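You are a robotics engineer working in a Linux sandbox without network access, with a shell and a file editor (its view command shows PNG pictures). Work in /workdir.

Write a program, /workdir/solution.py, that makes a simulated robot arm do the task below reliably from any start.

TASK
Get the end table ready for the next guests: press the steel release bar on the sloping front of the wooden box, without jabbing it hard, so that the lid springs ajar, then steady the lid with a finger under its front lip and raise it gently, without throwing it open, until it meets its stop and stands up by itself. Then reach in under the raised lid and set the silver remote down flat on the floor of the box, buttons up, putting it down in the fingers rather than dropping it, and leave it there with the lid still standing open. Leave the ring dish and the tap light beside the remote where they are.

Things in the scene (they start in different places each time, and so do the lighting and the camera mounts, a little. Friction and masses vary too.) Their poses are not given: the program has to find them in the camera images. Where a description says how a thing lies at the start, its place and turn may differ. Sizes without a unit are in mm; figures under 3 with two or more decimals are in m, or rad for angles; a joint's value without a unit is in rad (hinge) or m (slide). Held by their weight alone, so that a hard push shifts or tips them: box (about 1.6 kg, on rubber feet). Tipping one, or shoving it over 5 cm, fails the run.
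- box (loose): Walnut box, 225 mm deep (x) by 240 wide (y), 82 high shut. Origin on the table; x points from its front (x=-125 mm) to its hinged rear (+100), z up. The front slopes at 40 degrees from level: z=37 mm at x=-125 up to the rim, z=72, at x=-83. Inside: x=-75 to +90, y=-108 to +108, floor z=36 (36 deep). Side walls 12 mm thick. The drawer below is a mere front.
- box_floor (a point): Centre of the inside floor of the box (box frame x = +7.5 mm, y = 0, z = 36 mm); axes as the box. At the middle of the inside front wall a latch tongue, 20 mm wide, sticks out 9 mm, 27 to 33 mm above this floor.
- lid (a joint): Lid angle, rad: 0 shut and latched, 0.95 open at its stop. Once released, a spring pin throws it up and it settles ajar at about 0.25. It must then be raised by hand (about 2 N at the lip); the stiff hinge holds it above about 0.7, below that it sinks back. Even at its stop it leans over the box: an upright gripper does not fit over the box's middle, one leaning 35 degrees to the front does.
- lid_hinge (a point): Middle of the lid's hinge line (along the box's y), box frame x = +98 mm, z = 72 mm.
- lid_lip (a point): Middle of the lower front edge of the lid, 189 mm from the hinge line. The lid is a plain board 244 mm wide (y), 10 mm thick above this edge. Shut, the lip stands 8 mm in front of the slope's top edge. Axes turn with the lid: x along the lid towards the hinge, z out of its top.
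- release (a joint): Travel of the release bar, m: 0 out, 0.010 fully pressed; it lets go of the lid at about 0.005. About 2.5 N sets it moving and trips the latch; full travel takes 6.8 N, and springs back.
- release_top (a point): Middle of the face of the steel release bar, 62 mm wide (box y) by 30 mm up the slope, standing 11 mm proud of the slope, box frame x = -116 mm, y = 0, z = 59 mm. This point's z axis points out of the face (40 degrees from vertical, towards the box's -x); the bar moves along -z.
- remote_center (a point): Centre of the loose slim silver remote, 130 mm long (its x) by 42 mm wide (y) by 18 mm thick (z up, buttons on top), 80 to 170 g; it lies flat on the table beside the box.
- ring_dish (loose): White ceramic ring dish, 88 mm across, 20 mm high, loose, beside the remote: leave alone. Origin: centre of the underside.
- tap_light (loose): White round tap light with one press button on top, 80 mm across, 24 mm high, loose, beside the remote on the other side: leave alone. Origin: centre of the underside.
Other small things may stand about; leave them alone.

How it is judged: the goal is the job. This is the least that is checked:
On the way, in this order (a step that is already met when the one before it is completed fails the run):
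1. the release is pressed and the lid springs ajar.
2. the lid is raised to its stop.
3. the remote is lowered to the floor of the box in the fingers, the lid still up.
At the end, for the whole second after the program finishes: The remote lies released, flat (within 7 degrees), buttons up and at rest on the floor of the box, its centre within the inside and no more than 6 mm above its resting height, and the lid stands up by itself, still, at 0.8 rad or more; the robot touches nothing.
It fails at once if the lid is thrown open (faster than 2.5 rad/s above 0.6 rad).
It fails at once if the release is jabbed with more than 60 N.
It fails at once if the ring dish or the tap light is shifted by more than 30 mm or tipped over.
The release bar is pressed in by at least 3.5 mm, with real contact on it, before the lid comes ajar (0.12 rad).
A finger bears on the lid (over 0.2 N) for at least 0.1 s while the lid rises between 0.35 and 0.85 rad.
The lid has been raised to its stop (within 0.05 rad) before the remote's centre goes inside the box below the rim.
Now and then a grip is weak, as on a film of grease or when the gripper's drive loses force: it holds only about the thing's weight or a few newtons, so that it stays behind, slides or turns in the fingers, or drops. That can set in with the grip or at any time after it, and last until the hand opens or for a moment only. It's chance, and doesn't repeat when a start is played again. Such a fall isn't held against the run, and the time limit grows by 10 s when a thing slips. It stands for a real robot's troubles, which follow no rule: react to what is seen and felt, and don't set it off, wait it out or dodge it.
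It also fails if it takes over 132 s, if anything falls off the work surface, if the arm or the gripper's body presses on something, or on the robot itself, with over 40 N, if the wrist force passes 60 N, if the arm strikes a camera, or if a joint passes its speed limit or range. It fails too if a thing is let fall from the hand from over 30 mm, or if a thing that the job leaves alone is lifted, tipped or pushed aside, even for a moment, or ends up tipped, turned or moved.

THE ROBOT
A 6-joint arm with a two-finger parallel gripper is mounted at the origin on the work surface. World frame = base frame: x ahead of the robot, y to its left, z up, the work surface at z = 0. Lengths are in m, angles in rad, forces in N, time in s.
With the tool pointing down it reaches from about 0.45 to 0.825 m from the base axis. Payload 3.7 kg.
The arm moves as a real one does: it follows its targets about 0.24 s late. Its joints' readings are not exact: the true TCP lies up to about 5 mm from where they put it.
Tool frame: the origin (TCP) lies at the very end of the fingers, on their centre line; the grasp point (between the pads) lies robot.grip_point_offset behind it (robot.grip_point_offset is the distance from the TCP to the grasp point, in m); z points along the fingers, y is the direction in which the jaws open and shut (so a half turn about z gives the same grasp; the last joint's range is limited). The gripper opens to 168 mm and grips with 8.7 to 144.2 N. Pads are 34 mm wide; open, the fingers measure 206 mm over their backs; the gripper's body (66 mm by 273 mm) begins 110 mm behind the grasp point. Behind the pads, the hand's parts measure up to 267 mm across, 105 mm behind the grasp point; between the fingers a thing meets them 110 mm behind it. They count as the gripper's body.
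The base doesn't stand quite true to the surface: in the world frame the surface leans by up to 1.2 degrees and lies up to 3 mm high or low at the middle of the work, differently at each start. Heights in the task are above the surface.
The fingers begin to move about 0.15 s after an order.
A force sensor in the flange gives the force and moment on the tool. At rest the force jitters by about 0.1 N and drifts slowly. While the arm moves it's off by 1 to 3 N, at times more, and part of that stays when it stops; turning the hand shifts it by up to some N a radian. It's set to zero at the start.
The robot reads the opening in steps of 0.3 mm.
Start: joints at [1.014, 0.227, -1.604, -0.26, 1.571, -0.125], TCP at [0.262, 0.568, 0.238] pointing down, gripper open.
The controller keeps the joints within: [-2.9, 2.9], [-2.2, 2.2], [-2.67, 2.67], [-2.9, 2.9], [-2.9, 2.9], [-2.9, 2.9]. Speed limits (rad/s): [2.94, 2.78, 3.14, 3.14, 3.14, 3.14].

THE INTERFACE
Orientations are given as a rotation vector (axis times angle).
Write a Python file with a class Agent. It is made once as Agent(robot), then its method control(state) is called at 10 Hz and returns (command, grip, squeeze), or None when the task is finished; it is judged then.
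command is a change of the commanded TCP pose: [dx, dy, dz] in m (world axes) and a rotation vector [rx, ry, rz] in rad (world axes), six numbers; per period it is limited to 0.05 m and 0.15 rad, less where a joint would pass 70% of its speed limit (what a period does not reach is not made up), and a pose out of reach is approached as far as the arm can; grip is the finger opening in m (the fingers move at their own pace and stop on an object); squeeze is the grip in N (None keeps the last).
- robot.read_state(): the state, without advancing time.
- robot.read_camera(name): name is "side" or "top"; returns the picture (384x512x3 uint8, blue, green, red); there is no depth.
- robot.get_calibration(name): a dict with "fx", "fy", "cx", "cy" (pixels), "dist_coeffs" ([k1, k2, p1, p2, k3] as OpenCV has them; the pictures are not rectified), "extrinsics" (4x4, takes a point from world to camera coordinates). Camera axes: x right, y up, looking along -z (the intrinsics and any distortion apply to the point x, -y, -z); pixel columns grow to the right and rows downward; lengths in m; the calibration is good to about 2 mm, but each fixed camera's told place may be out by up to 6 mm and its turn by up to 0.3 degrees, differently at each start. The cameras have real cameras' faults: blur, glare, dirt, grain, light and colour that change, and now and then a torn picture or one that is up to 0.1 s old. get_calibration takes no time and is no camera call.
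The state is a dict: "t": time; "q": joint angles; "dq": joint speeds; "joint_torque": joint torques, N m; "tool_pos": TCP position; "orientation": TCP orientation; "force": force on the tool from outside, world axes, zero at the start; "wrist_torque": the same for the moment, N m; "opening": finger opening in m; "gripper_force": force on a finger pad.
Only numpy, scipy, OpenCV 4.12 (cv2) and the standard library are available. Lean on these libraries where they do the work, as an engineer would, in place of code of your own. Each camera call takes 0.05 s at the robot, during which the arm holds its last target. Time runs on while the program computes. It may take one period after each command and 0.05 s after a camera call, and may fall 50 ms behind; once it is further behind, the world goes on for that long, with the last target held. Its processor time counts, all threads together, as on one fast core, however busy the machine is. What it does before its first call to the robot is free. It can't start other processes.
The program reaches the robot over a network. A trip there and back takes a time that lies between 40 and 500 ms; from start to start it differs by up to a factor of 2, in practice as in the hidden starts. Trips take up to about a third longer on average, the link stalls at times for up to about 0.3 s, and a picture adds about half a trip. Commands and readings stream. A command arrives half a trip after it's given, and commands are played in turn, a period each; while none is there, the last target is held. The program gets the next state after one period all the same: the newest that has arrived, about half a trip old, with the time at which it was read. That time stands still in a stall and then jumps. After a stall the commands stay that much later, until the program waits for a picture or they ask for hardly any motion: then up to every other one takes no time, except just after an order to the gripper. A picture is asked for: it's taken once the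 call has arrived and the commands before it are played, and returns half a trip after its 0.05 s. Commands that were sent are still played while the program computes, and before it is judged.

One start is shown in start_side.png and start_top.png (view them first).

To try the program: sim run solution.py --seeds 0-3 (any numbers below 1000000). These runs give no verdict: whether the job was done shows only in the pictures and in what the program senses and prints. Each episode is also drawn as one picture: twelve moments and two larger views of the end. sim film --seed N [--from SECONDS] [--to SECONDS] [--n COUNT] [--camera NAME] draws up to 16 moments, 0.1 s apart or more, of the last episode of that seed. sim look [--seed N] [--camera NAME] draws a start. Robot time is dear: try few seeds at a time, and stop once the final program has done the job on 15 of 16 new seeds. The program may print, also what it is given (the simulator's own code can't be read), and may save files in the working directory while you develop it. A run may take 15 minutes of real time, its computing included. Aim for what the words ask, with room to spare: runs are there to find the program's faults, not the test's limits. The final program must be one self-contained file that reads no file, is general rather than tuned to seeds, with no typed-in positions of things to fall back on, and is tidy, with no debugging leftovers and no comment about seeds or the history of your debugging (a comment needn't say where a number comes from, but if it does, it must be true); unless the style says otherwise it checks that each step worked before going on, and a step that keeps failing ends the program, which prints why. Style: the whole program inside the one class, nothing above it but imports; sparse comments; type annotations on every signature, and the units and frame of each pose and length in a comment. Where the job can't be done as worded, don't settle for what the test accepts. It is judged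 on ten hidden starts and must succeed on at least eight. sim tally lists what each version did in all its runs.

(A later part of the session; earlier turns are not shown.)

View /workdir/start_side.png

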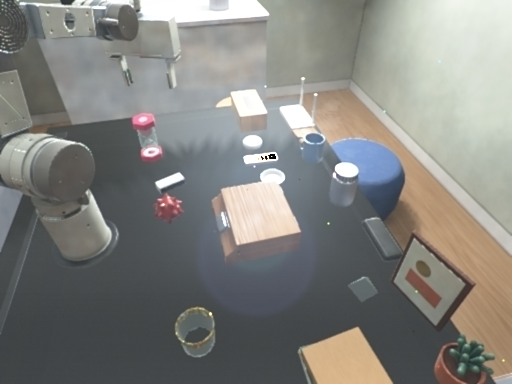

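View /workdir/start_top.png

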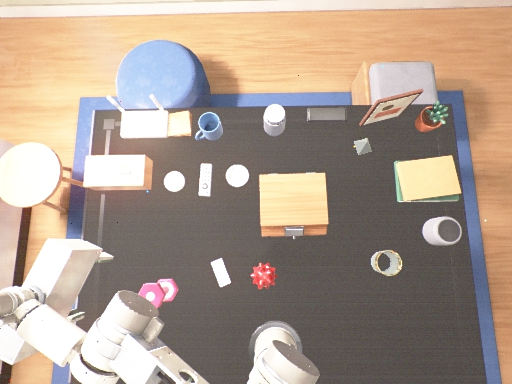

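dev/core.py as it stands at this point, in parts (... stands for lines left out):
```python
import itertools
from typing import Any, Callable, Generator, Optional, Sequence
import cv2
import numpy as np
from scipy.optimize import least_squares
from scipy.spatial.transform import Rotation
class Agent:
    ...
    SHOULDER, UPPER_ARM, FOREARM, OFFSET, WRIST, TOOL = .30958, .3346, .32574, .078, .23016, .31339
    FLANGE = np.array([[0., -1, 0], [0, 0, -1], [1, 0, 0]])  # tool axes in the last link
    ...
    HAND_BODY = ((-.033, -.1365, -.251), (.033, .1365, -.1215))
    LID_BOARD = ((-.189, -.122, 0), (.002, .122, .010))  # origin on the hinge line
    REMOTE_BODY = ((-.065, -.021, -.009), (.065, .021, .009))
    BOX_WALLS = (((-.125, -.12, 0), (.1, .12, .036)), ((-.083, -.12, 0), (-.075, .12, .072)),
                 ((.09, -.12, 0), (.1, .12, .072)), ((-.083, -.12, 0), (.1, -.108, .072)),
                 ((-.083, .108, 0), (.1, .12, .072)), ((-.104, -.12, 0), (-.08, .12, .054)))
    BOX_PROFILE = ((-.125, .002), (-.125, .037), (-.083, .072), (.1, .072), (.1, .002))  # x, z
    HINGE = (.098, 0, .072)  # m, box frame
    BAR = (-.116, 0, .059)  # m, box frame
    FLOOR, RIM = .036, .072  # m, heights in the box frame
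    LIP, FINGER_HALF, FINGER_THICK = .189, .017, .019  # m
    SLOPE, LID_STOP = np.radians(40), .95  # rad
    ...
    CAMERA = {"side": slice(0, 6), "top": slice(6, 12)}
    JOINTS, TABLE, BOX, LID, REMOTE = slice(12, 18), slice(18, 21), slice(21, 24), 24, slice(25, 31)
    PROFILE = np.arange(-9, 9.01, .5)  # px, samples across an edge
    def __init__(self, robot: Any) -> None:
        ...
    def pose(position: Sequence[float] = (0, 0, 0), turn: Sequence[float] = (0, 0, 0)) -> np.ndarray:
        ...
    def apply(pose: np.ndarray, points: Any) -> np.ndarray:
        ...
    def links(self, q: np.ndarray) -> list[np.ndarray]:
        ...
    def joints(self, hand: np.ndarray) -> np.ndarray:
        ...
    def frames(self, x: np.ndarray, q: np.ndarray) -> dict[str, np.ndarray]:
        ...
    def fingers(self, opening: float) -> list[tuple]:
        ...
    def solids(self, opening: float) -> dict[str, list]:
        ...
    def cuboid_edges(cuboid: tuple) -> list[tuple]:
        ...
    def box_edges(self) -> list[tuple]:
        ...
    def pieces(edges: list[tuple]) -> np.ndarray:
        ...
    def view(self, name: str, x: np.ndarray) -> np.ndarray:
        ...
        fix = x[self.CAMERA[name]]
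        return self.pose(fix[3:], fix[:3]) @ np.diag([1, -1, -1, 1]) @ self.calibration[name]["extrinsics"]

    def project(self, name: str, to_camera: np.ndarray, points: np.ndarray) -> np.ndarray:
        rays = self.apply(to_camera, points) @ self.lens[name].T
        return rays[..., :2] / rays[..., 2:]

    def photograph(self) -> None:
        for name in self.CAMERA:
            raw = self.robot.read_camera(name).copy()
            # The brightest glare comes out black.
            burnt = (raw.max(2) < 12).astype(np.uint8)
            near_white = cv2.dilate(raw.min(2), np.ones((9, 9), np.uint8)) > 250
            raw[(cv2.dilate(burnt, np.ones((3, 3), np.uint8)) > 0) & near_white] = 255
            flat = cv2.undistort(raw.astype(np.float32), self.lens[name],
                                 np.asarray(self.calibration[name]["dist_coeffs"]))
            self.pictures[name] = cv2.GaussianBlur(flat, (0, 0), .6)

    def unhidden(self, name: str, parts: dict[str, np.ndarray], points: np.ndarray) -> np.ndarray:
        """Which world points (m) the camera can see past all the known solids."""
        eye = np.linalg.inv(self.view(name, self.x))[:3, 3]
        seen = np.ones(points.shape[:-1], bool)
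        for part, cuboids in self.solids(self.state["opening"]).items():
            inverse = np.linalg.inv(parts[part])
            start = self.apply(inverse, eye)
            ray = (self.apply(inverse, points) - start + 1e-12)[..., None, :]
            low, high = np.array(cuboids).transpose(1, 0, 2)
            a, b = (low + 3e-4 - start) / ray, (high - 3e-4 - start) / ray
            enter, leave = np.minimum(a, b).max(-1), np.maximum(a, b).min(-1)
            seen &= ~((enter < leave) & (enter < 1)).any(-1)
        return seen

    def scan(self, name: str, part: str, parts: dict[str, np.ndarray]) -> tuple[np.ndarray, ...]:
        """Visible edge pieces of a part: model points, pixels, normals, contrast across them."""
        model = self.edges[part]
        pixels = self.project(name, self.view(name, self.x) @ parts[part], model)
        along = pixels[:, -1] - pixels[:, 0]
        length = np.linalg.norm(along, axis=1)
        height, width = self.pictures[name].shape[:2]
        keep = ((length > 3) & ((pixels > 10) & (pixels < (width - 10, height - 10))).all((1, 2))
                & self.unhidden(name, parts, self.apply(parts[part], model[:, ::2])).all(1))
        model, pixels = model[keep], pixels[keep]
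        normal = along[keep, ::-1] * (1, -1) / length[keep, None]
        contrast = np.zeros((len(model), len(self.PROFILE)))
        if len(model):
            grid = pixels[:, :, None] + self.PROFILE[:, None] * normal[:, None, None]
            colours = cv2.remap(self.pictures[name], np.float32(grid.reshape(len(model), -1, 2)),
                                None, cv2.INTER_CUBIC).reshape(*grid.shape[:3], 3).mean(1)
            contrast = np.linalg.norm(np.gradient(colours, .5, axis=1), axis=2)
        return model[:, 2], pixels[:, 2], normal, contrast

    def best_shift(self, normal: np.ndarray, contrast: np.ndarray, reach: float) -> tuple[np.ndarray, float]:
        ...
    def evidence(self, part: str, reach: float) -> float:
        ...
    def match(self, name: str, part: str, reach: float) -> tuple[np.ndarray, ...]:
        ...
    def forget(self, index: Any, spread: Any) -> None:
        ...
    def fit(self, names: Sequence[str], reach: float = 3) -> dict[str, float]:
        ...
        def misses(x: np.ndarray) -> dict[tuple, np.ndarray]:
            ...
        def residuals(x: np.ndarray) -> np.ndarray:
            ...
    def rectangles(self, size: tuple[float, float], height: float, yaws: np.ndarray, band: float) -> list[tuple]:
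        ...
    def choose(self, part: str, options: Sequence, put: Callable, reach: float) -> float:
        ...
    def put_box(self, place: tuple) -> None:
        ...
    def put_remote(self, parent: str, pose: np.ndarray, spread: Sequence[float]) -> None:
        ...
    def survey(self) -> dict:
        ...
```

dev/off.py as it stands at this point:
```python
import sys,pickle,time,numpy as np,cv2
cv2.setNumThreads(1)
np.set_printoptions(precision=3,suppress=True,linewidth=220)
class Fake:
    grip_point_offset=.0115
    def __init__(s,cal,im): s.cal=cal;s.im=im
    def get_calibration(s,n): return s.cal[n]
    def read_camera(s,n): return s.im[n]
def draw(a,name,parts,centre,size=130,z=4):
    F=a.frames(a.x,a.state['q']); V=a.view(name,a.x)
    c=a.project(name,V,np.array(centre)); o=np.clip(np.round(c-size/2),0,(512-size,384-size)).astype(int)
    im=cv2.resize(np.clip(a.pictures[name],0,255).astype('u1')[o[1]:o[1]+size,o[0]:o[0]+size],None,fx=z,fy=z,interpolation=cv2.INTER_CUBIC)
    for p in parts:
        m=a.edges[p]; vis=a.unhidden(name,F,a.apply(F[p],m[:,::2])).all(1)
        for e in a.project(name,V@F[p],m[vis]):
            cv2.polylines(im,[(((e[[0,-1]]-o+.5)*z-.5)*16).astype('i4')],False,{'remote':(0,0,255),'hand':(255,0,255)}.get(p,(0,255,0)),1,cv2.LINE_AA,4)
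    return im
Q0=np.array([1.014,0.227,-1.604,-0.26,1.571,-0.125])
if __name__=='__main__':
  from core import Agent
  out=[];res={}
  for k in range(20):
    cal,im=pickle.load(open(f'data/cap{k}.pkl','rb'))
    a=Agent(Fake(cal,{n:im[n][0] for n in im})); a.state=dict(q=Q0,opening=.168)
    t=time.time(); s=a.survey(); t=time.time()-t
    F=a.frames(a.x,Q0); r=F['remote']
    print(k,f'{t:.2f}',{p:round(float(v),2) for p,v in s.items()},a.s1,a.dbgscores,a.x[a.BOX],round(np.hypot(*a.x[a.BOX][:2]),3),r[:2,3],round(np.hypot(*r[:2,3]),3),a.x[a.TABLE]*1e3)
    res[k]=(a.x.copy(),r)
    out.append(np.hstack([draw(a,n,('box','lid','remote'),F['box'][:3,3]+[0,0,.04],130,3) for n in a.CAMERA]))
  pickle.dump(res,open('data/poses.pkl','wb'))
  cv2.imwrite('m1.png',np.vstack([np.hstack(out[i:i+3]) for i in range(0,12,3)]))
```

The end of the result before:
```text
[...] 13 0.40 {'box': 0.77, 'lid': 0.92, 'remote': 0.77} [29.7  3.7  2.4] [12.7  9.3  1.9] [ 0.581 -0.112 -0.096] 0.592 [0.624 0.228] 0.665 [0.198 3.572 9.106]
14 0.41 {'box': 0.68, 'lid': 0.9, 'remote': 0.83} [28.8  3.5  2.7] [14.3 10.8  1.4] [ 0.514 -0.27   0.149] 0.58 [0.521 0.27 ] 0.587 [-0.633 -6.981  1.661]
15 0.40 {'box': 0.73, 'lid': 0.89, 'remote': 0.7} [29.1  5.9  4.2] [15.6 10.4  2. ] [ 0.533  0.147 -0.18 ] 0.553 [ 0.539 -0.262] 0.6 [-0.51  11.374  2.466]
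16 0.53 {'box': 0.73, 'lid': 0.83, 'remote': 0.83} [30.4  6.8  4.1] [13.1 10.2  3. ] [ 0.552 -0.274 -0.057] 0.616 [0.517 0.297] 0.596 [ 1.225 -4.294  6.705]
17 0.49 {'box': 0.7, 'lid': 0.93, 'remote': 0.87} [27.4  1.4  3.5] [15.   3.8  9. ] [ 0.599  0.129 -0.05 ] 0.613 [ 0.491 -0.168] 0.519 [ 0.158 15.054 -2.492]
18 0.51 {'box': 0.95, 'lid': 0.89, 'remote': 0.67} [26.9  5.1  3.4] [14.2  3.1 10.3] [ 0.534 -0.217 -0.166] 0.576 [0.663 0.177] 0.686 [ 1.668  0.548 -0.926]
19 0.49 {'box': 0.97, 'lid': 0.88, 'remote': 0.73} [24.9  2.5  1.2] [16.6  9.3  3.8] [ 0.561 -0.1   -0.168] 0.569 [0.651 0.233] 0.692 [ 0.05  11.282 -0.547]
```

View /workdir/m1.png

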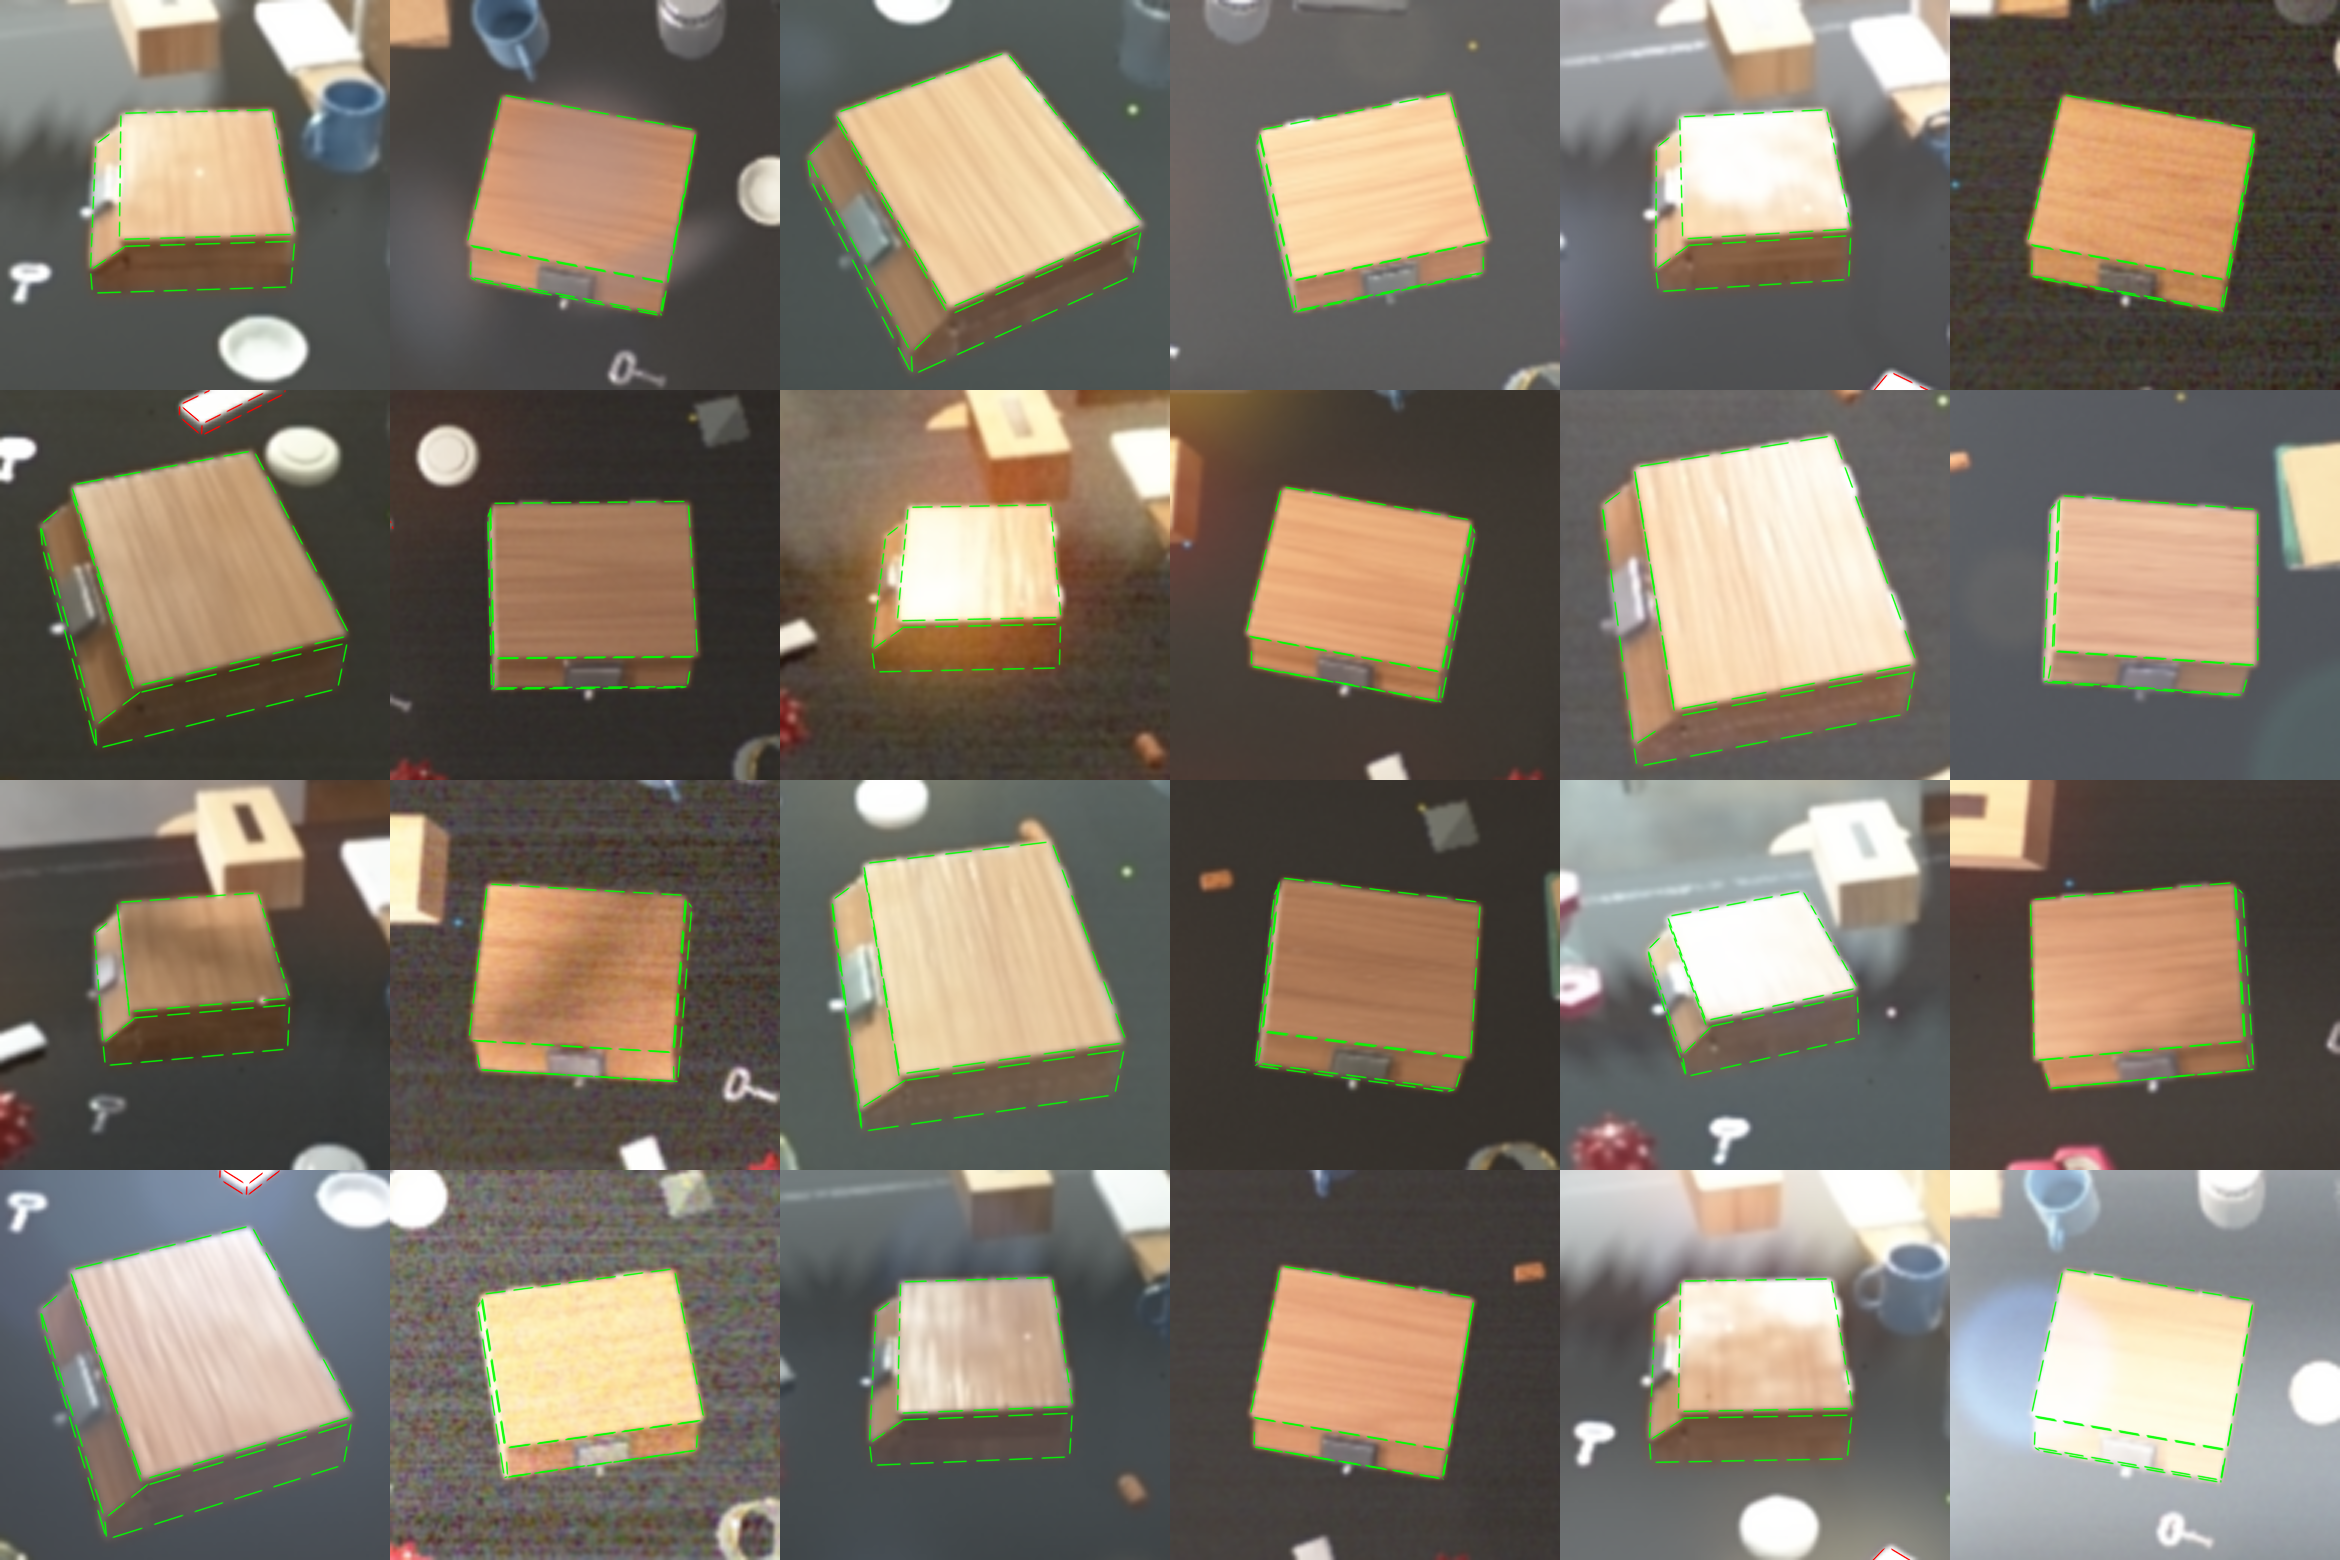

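```bash
cd /workdir; cat > dev/off2.py <<'E'
from off import *
from core import Agent
import collections
acc=collections.defaultdict(list)
def collect(a):
    M,L=a.dbg
    for (n,p),(m,f,nor,_) in M.items():
        g=a.pictures[n].mean(2)
        sm=lambda P:cv2.remap(g,np.float32(P[None]),None,cv2.INTER_LINEAR)[0]
        if not len(m): continue
        d=sm(f+1.2*nor)-sm(f-1.2*nor)
        for r,dd in zip(L[n,p],d): acc[n,p,abs(dd)>50].append(r*np.sign(dd))
for k in range(20):
    cal,im=pickle.load(open(f'data/cap{k}.pkl','rb'))
    a=Agent(Fake(cal,{n:im[n][0] for n in im})); a.state=dict(q=Q0,opening=.168); a.survey(); collect(a)
cal,log,imgs=pickle.load(open('data/probe1.pkl','rb'))
f=Fake(cal,{i[0]:i[1] for i in imgs[:2]}); a=Agent(f); a.state=imgs[0][2]; a.survey()
out=[]
for k in range(6,len(imgs),2):
    f.im={i[0]:i[1] for i in imgs[k:k+2]}; a.state=imgs[k+1][2]; a.photograph()
    t=time.time();s=a.fit(('box','lid','hand','remote'),5); collect(a)
    F=a.frames(a.x,a.state['q'])
    print(round(time.time()-t,2),{p:round(float(v),2) for p,v in s.items()},a.x[:24]*1e3,(F['hand'][:3,3]-a.state['tool_pos'])*1e3)
    out.append(np.vstack([draw(a,n,('box','lid','remote','hand'),a.apply(F['hand'],(0,0,-.16)),200,3) for n in a.CAMERA]))
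for k in sorted(acc): print(k,len(acc[k]),np.median(acc[k]).round(2),np.std(acc[k]).round(2))
cv2.imwrite('m1.png',np.hstack([out[i] for i in(0,1,3,5)]))
E
OMP_NUM_THREADS=1 python3 dev/off2.py
```

View /workdir/m1.png

```text
0.16 {'box': 0.75, 'lid': 0.85, 'hand': 0.85, 'remote': 0.97} [   0.354   -1.861    0.768    1.67     0.434   -2.464    2.646   -0.059    0.444    0.259   -3.779   -1.546    0.977   -0.414    1.742   -0.322   -0.046   -3.094   -0.227   14.974    0.872  604.606  145.399 -191.324] [0.598 0.598 1.292]
0.17 {'box': 0.88, 'lid': 0.98, 'hand': 0.73, 'remote': 0.93} [   3.058   -2.092    2.28    -2.301    0.486   -0.974    2.168   -0.589    3.902   -5.151   -1.162   -4.109   -8.42     2.152    1.599   -4.462   -4.169   -7.506    0.042   11.498    1.625  607.404  139.152 -190.115] [-2.532 -6.44   0.584]
0.15 {'box': 0.91, 'lid': 1.0, 'hand': 0.75, 'remote': 0.96} [   4.394   -1.975    1.92    -3.202    1.161    0.109    2.451   -0.906    4.368   -5.402   -0.229   -4.172   -9.353    4.326    3.612   -4.557   -2.257   -9.665   -0.644   11.319    2.44   608.03   138.571 -190.132] [-3.97  -6.857  0.189]
0.15 {'box': 0.79, 'lid': 0.95, 'hand': 0.45, 'remote': 0.9} [   4.29    -1.529    0.801   -3.547    1.511    0.141    2.602   -0.633    4.701   -5.784   -0.076   -3.031   -9.506    2.958    5.455   -2.233   -1.723   -9.273    0.018   11.022    3.371  607.781  138.527 -190.034] [-3.265 -6.535  2.294]
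0.14 {'box': 0.92, 'lid': 0.89, 'hand': 0.6, 'remote': 0.93} [   3.294   -1.491    1.021   -3.312    1.104    0.173    2.716    0.034    4.681   -6.162   -0.073   -2.513   -9.655    2.785    5.276   -2.438   -2.461   -8.867    0.587   11.835    3.54   607.527  138.992 -189.934] [ 1.858 -7.414  1.572]
0.16 {'box': 0.84, 'lid': 0.86, 'hand': 0.52, 'remote': 0.93} [   2.758   -1.886    0.918   -3.118    0.99    -0.9      2.284    0.252    4.41    -5.635   -0.167   -2.647   -8.811    2.931    3.519   -5.346   -3.048   -8.027    0.514   11.935    3.126  608.008  139.741 -190.282] [ 1.515 -6.123  2.031]
('side', 'box', np.False_) 251 0.16 0.42
('side', 'box', np.True_) 136 0.24 0.34
('side', 'hand', np.False_) 58 0.05 0.57
('side', 'hand', np.True_) 94 0.06 0.68
('side', 'lid', np.False_) 137 -0.03 0.41
('side', 'lid', np.True_) 524 0.06 0.34
('side', 'remote', np.False_) 7 -0.73 0.19
('side', 'remote', np.True_) 311 0.08 0.5
('top', 'box', np.False_) 234 0.18 0.43
('top', 'box', np.True_) 262 -0.02 0.4
('top', 'hand', np.False_) 38 0.15 0.54
('top', 'hand', np.True_) 87 0.15 0.66
('top', 'lid', np.False_) 320 -0.13 0.27
('top', 'lid', np.True_) 554 -0.02 0.31
('top', 'remote', np.True_) 375 -0.13 0.36
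```

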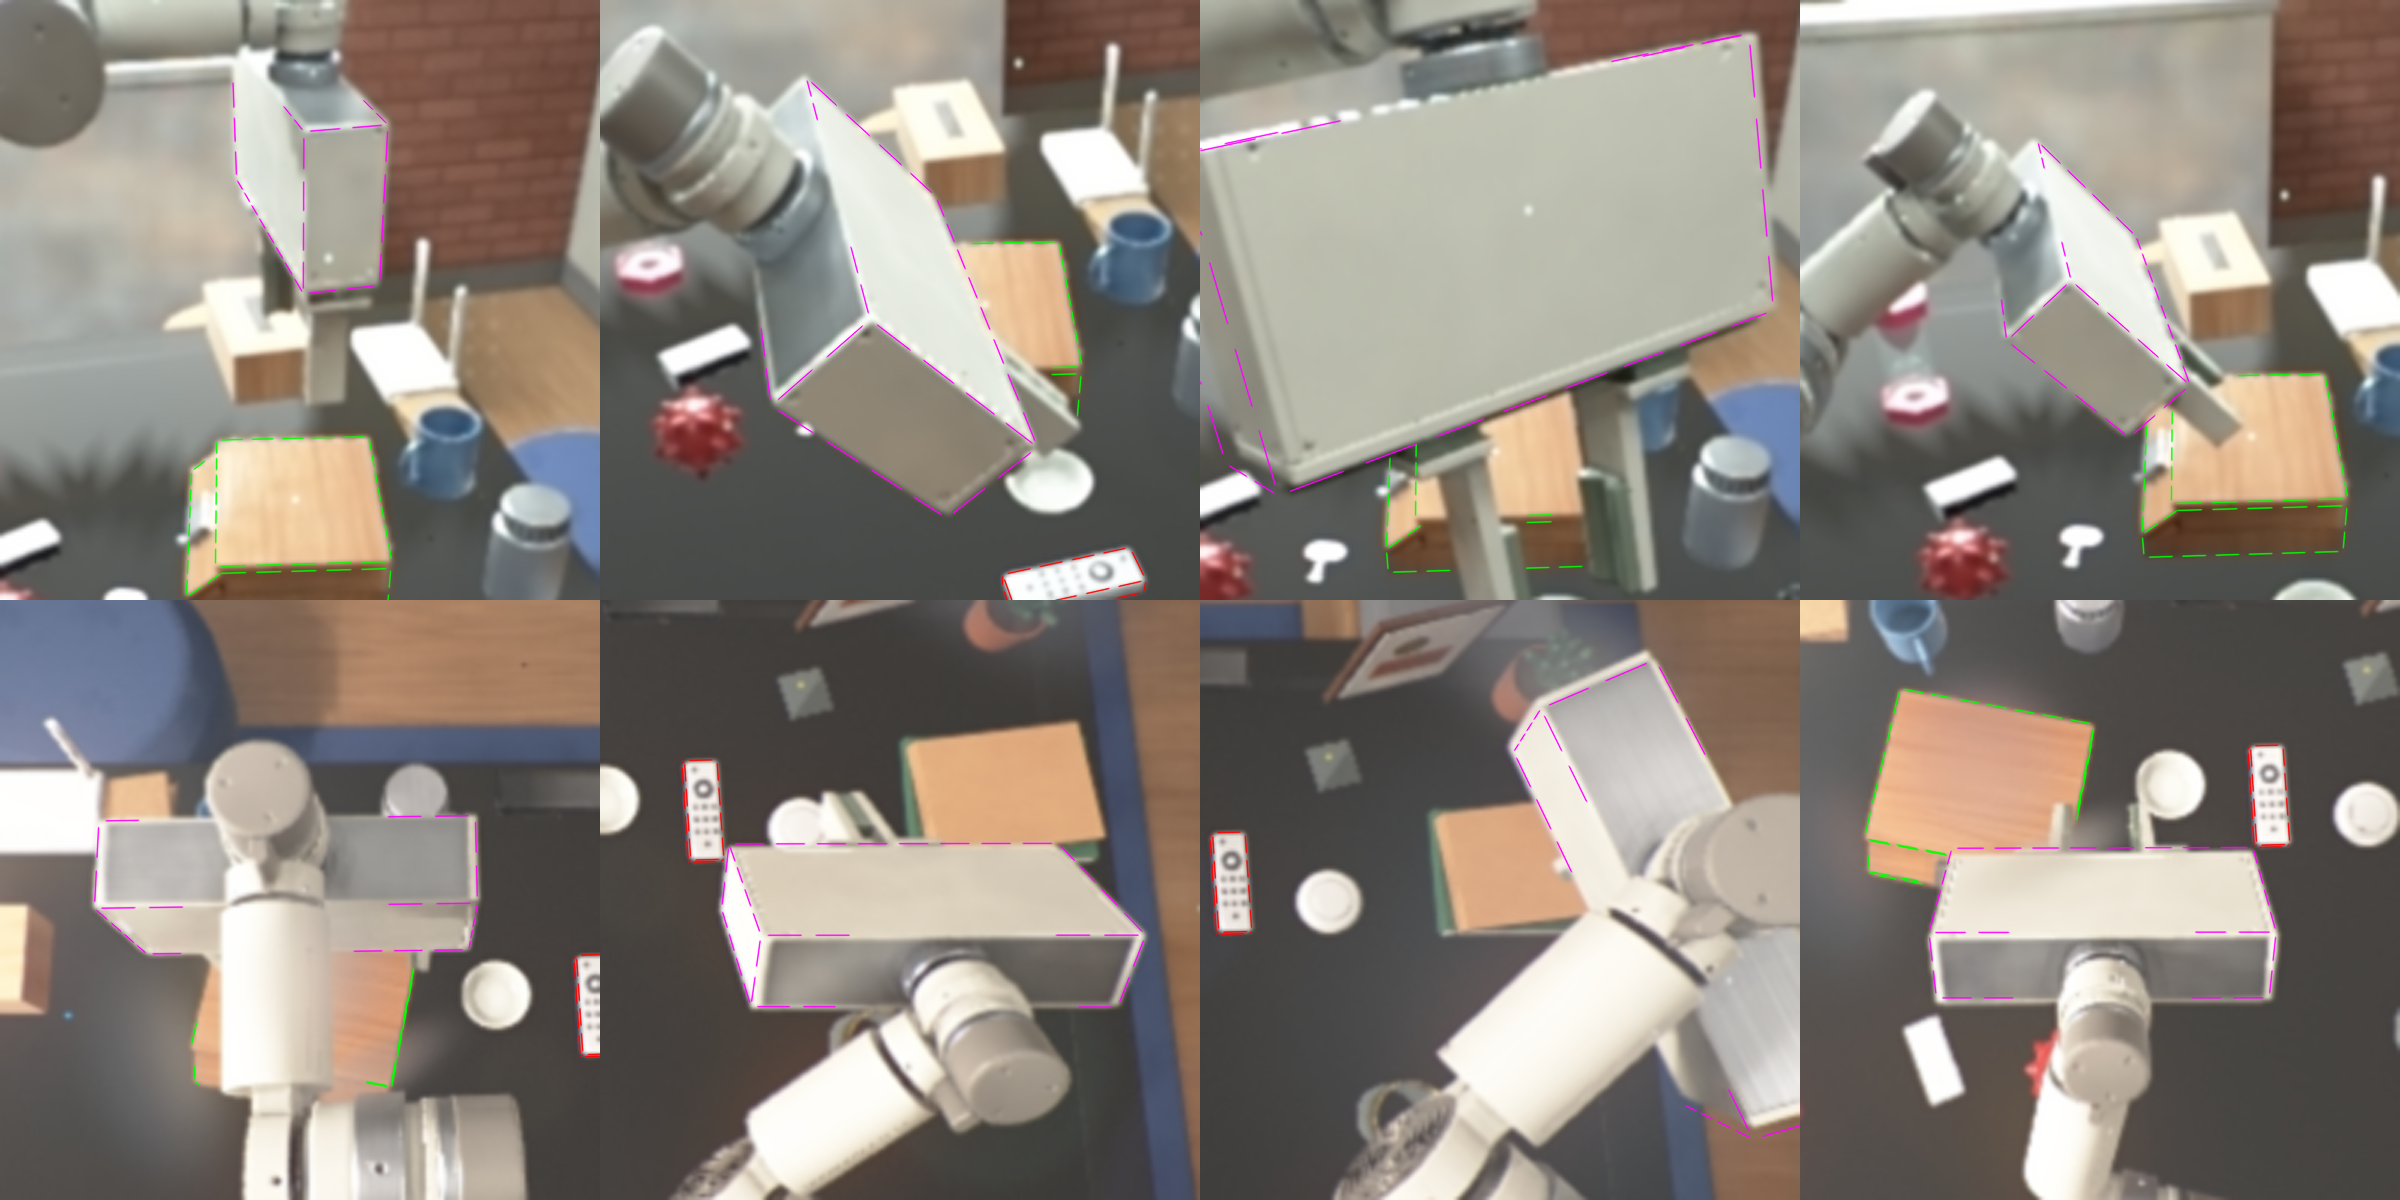

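```bash
cd /workdir; python3 - <<'E'
s=open('dev/core.py').read()
s=s.replace('''    def unhidden(self, name: str, parts: dict[str, np.ndarray], points: np.ndarray) -> np.ndarray:
        """Which world points (m) the camera can see past all the known solids."""''','''    def unhidden(self, name: str, parts: dict[str, np.ndarray], points: np.ndarray, outline: str = "") -> np.ndarray:
        """Which world points (m) the camera sees past the known solids, and clear of the part `outline`."""''')
s=s.replace("seen &= ~((enter < leave) & (enter < 1)).any(-1)","seen &= ~((enter < leave) & ((enter < 1) | (part == outline))).any(-1)")
s=s.replace("self.apply(parts[part], model[:, ::2])).all(1))","self.apply(parts[part], model[:, ::2]), 'hand' * (part == 'hand')).all(1))")
s=s.replace('''    def photograph(self) -> None:
''','''    def hand_edges(self, opening: float) -> list[tuple]:
        """Edges of the hand's body and of the fingers' backs, m, hand frame."""
        w, back = self.FINGER_HALF, opening / 2 + self.FINGER_THICK
        path = ((-w, -.1), (-w, 0), (w, 0), (w, -.1))
        return self.cuboid_edges(self.HAND_BODY) + [((a[0], y, a[1]), (b[0], y, b[1]))
                                                    for y in (-back, back) for a, b in zip(path, path[1:])]

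    def photograph(self) -> None:
        self.edges["hand"] = self.pieces(self.hand_edges(self.state["opening"]))
''')
open('dev/core.py','w').write(s)
E
sed -i "s/a.apply(F\[p\],m\[:,::2\])).all(1)/a.apply(F[p],m[:,::2]),'hand'*(p=='hand')).all(1)/" dev/off.py
cat > dev/dims.py <<'E'
from off import *
from core import Agent
from scipy.optimize import least_squares
cal,log,imgs=pickle.load(open('data/probe1.pkl','rb'))
f=Fake(cal,{i[0]:i[1] for i in imgs[:2]}); a=Agent(f); a.state=imgs[0][2]
W=np.linalg.inv(np.linalg.cholesky(a.cov)); a.survey(); x0=a.x.copy(); x0[:21]=0
D=np.array([.033,.1365,-.251,-.1215,.017,.019])
for it in range(5):
    a.HAND_BODY=((-D[0],-D[1],D[2]),(D[0],D[1],D[3])); a.FINGER_HALF=D[4]; a.FINGER_THICK=D[5]
    obs=[]
    for k in [0]+list(range(6,len(imgs),2)):
        f.im={i[0]:i[1] for i in imgs[k:k+2]}; a.state=imgs[k+1][2]; a.photograph()
        obs.append((a.state,{(n,p):a.match(n,p,5 if it<2 else 1) for n in a.CAMERA for p in (('hand',) if k else ('box','lid','remote'))}))
    def res(v,raw=False):
        x=v[:31];d=v[31:];r=[]
        for st,M in obs:
            F=a.frames(x,st['q'])
            for (n,p),(m,fo,no,_) in M.items():
                if p=='hand':
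                    m=m.copy(); b=m[:,2]<-.105
                    m[b,0]*=d[0]/D[0]; m[b,1]*=d[1]/D[1]; m[b,2]=d[2]+(m[b,2]-D[2])*(d[3]-d[2])/(D[3]-D[2])
                    m[~b,0]*=d[4]/D[4]; m[~b,1]+=np.sign(m[~b,1])*(d[5]-D[5])
                r.append(((a.project(n,a.view(n,x)@F[p],m)-fo)*no).sum(1))
        if raw: return r
        return np.r_[.5*np.arcsinh(np.concatenate(r)/.5)/.5,(W@(x-x0))[:21],x[[24,27,28,29]]*1e4,(d-D)*100]
    s=least_squares(res,np.r_[a.x,D],method='lm',x_scale='jac'); print([round(float(np.std(r)),2) for r in res(s.x,True)]);a.x=s.x[:31];D=s.x[31:]
    print(D*1e3,s.cost,len(s.fun),a.x[:24]*1e3)
out=[]
for k in range(6,len(imgs),2):
    f.im={i[0]:i[1] for i in imgs[k:k+2]}; a.state=imgs[k+1][2]; a.photograph();F=a.frames(a.x,a.state['q'])
    print((F['hand'][:3,3]-a.state['tool_pos'])*1e3)
    out.append(np.vstack([draw(a,n,('box','lid','remote','hand'),a.apply(F['hand'],(0,0,-.14)),200,3) for n in a.CAMERA]))
cv2.imwrite('m1.png',np.hstack([out[i] for i in(0,1,3,5)]))
E
OMP_NUM_THREADS=1 python3 dev/dims.py
```

View /workdir/m1.png

```text
[0.52, 0.86, 0.47, 0.49, 0.17, 0.42, 0.52, 0.23, 0.48, 0.23, 0.68, 0.2, 0.57, 0.25, 0.38, 0.22, 0.85, 0.21]
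[  33.033  136.851 -260.553 -129.866   16.892   19.48 ] 91.0311368735526 396 [   2.363   -2.322    1.302    1.284    2.586    3.091    2.581   -0.493    2.102   -0.688   -2.401    0.333   -0.809    4.127   -3.889   -2.327   -2.504   -5.181    0.872   15.992    0.968  605.505  144.1   -191.102]
[0.53, 0.86, 0.47, 0.51, 0.17, 0.42, 0.51, 0.26, 0.25, 0.25, 0.16, 0.24, 0.31, 0.21, 0.38, 0.24, 0.47, 0.21]
[  33.022  136.818 -260.815 -129.736   16.881   19.356] 78.61192819689398 408 [   1.785   -2.59     1.601    1.304    1.846    2.463    2.236   -0.629    2.109   -0.698   -2.693    0.057   -0.723    4.814   -3.629   -2.292   -3.413   -5.249    0.911   15.996    1.954  605.554  143.928 -191.093]
[0.42, 0.23, 0.48, 0.4, 0.17, 0.42, 0.51, 0.27, 0.3, 0.25, 0.16, 0.24, 0.3, 0.2, 0.36, 0.21, 0.35, 0.2]
[  32.993  136.796 -260.827 -129.647   16.908   19.306] 63.19434305311565 404 [   1.666   -2.766    1.749    1.406    1.746    2.201    2.365   -0.775    2.116   -0.634   -2.639   -0.114   -0.622    4.73    -3.78    -2.514   -3.901   -5.433    0.73    16.241    1.631  605.539  143.741 -191.149]
[0.52, 0.23, 0.47, 0.4, 0.17, 0.42, 0.51, 0.26, 0.3, 0.25, 0.17, 0.24, 0.3, 0.21, 0.37, 0.22, 0.35, 0.2]
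[  32.99   136.796 -260.84  -129.643   16.91    19.307] 64.34753674806954 405 [   1.69    -2.736    1.692    1.388    1.755    2.216    2.278   -0.778    2.115   -0.625   -2.697   -0.126   -0.602    4.75    -3.768   -2.522   -3.959   -5.365    0.65    16.13     1.121  605.636  143.764 -191.091]
[0.52, 0.23, 0.47, 0.4, 0.17, 0.42, 0.51, 0.27, 0.3, 0.25, 0.16, 0.24, 0.3, 0.21, 0.37, 0.22, 0.35, 0.2]
[  32.994  136.8   -260.839 -129.647   16.912   19.302] 64.34818925682316 405 [   1.685   -2.737    1.721    1.381    1.755    2.25     2.298   -0.764    2.103   -0.64    -2.68    -0.101   -0.606    4.767   -3.76    -2.539   -3.967   -5.376    0.66    16.098    1.111  605.637  143.759 -191.235]
[-0.438 -1.626 -4.373]
[-1.48  -0.457 -4.642]
[-0.84  -0.925 -5.177]
[-1.008 -1.305 -4.637]
[-1.067 -0.986 -4.753]
[-1.792 -1.161 -3.502]
```

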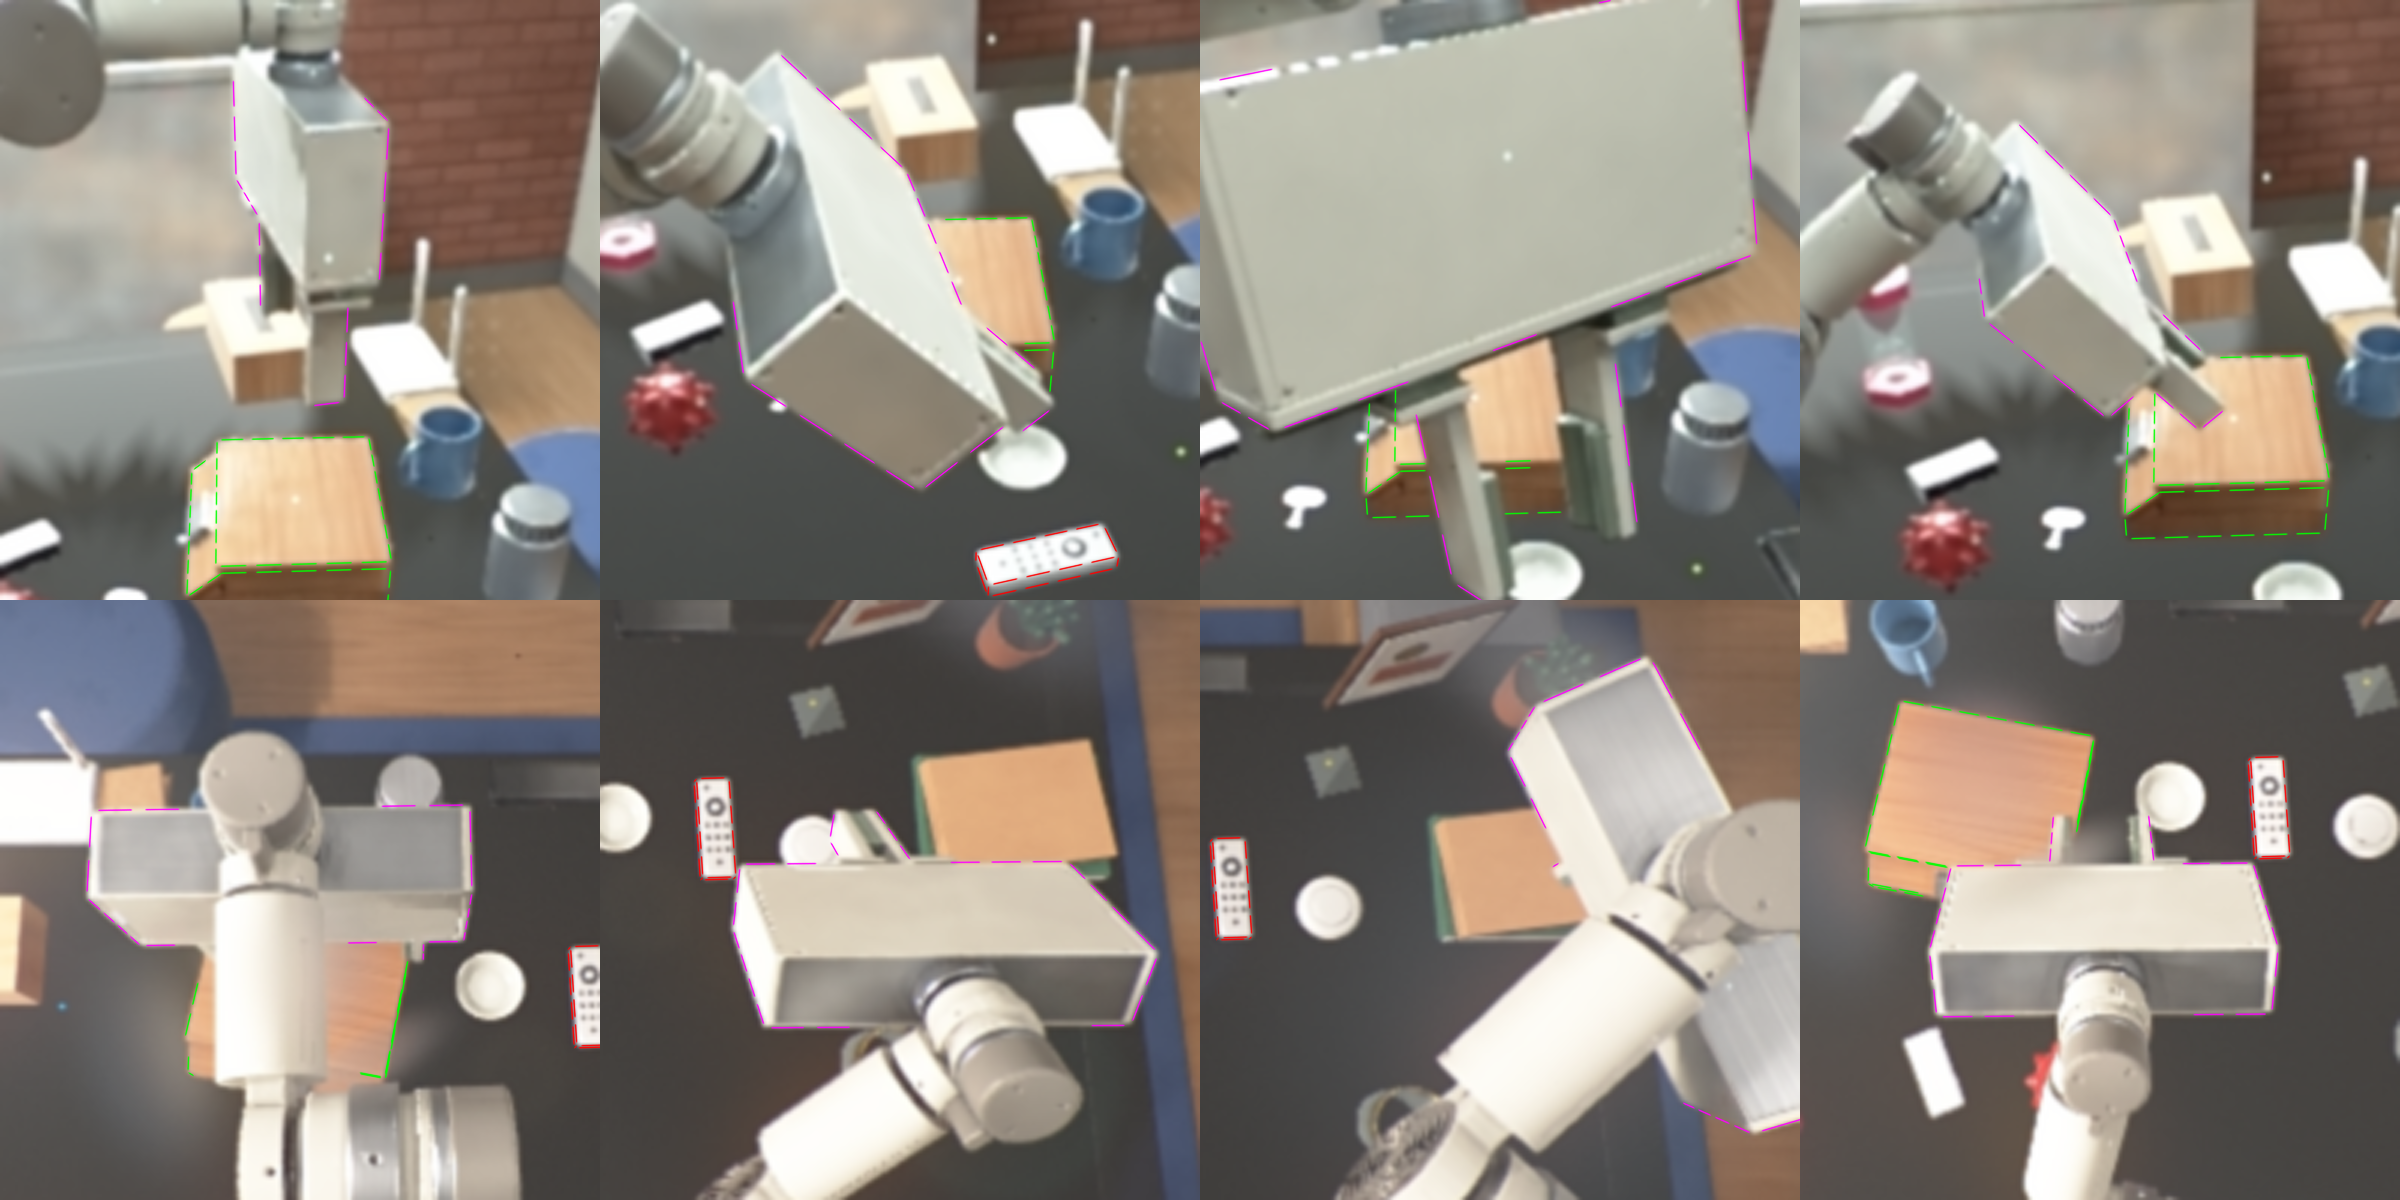

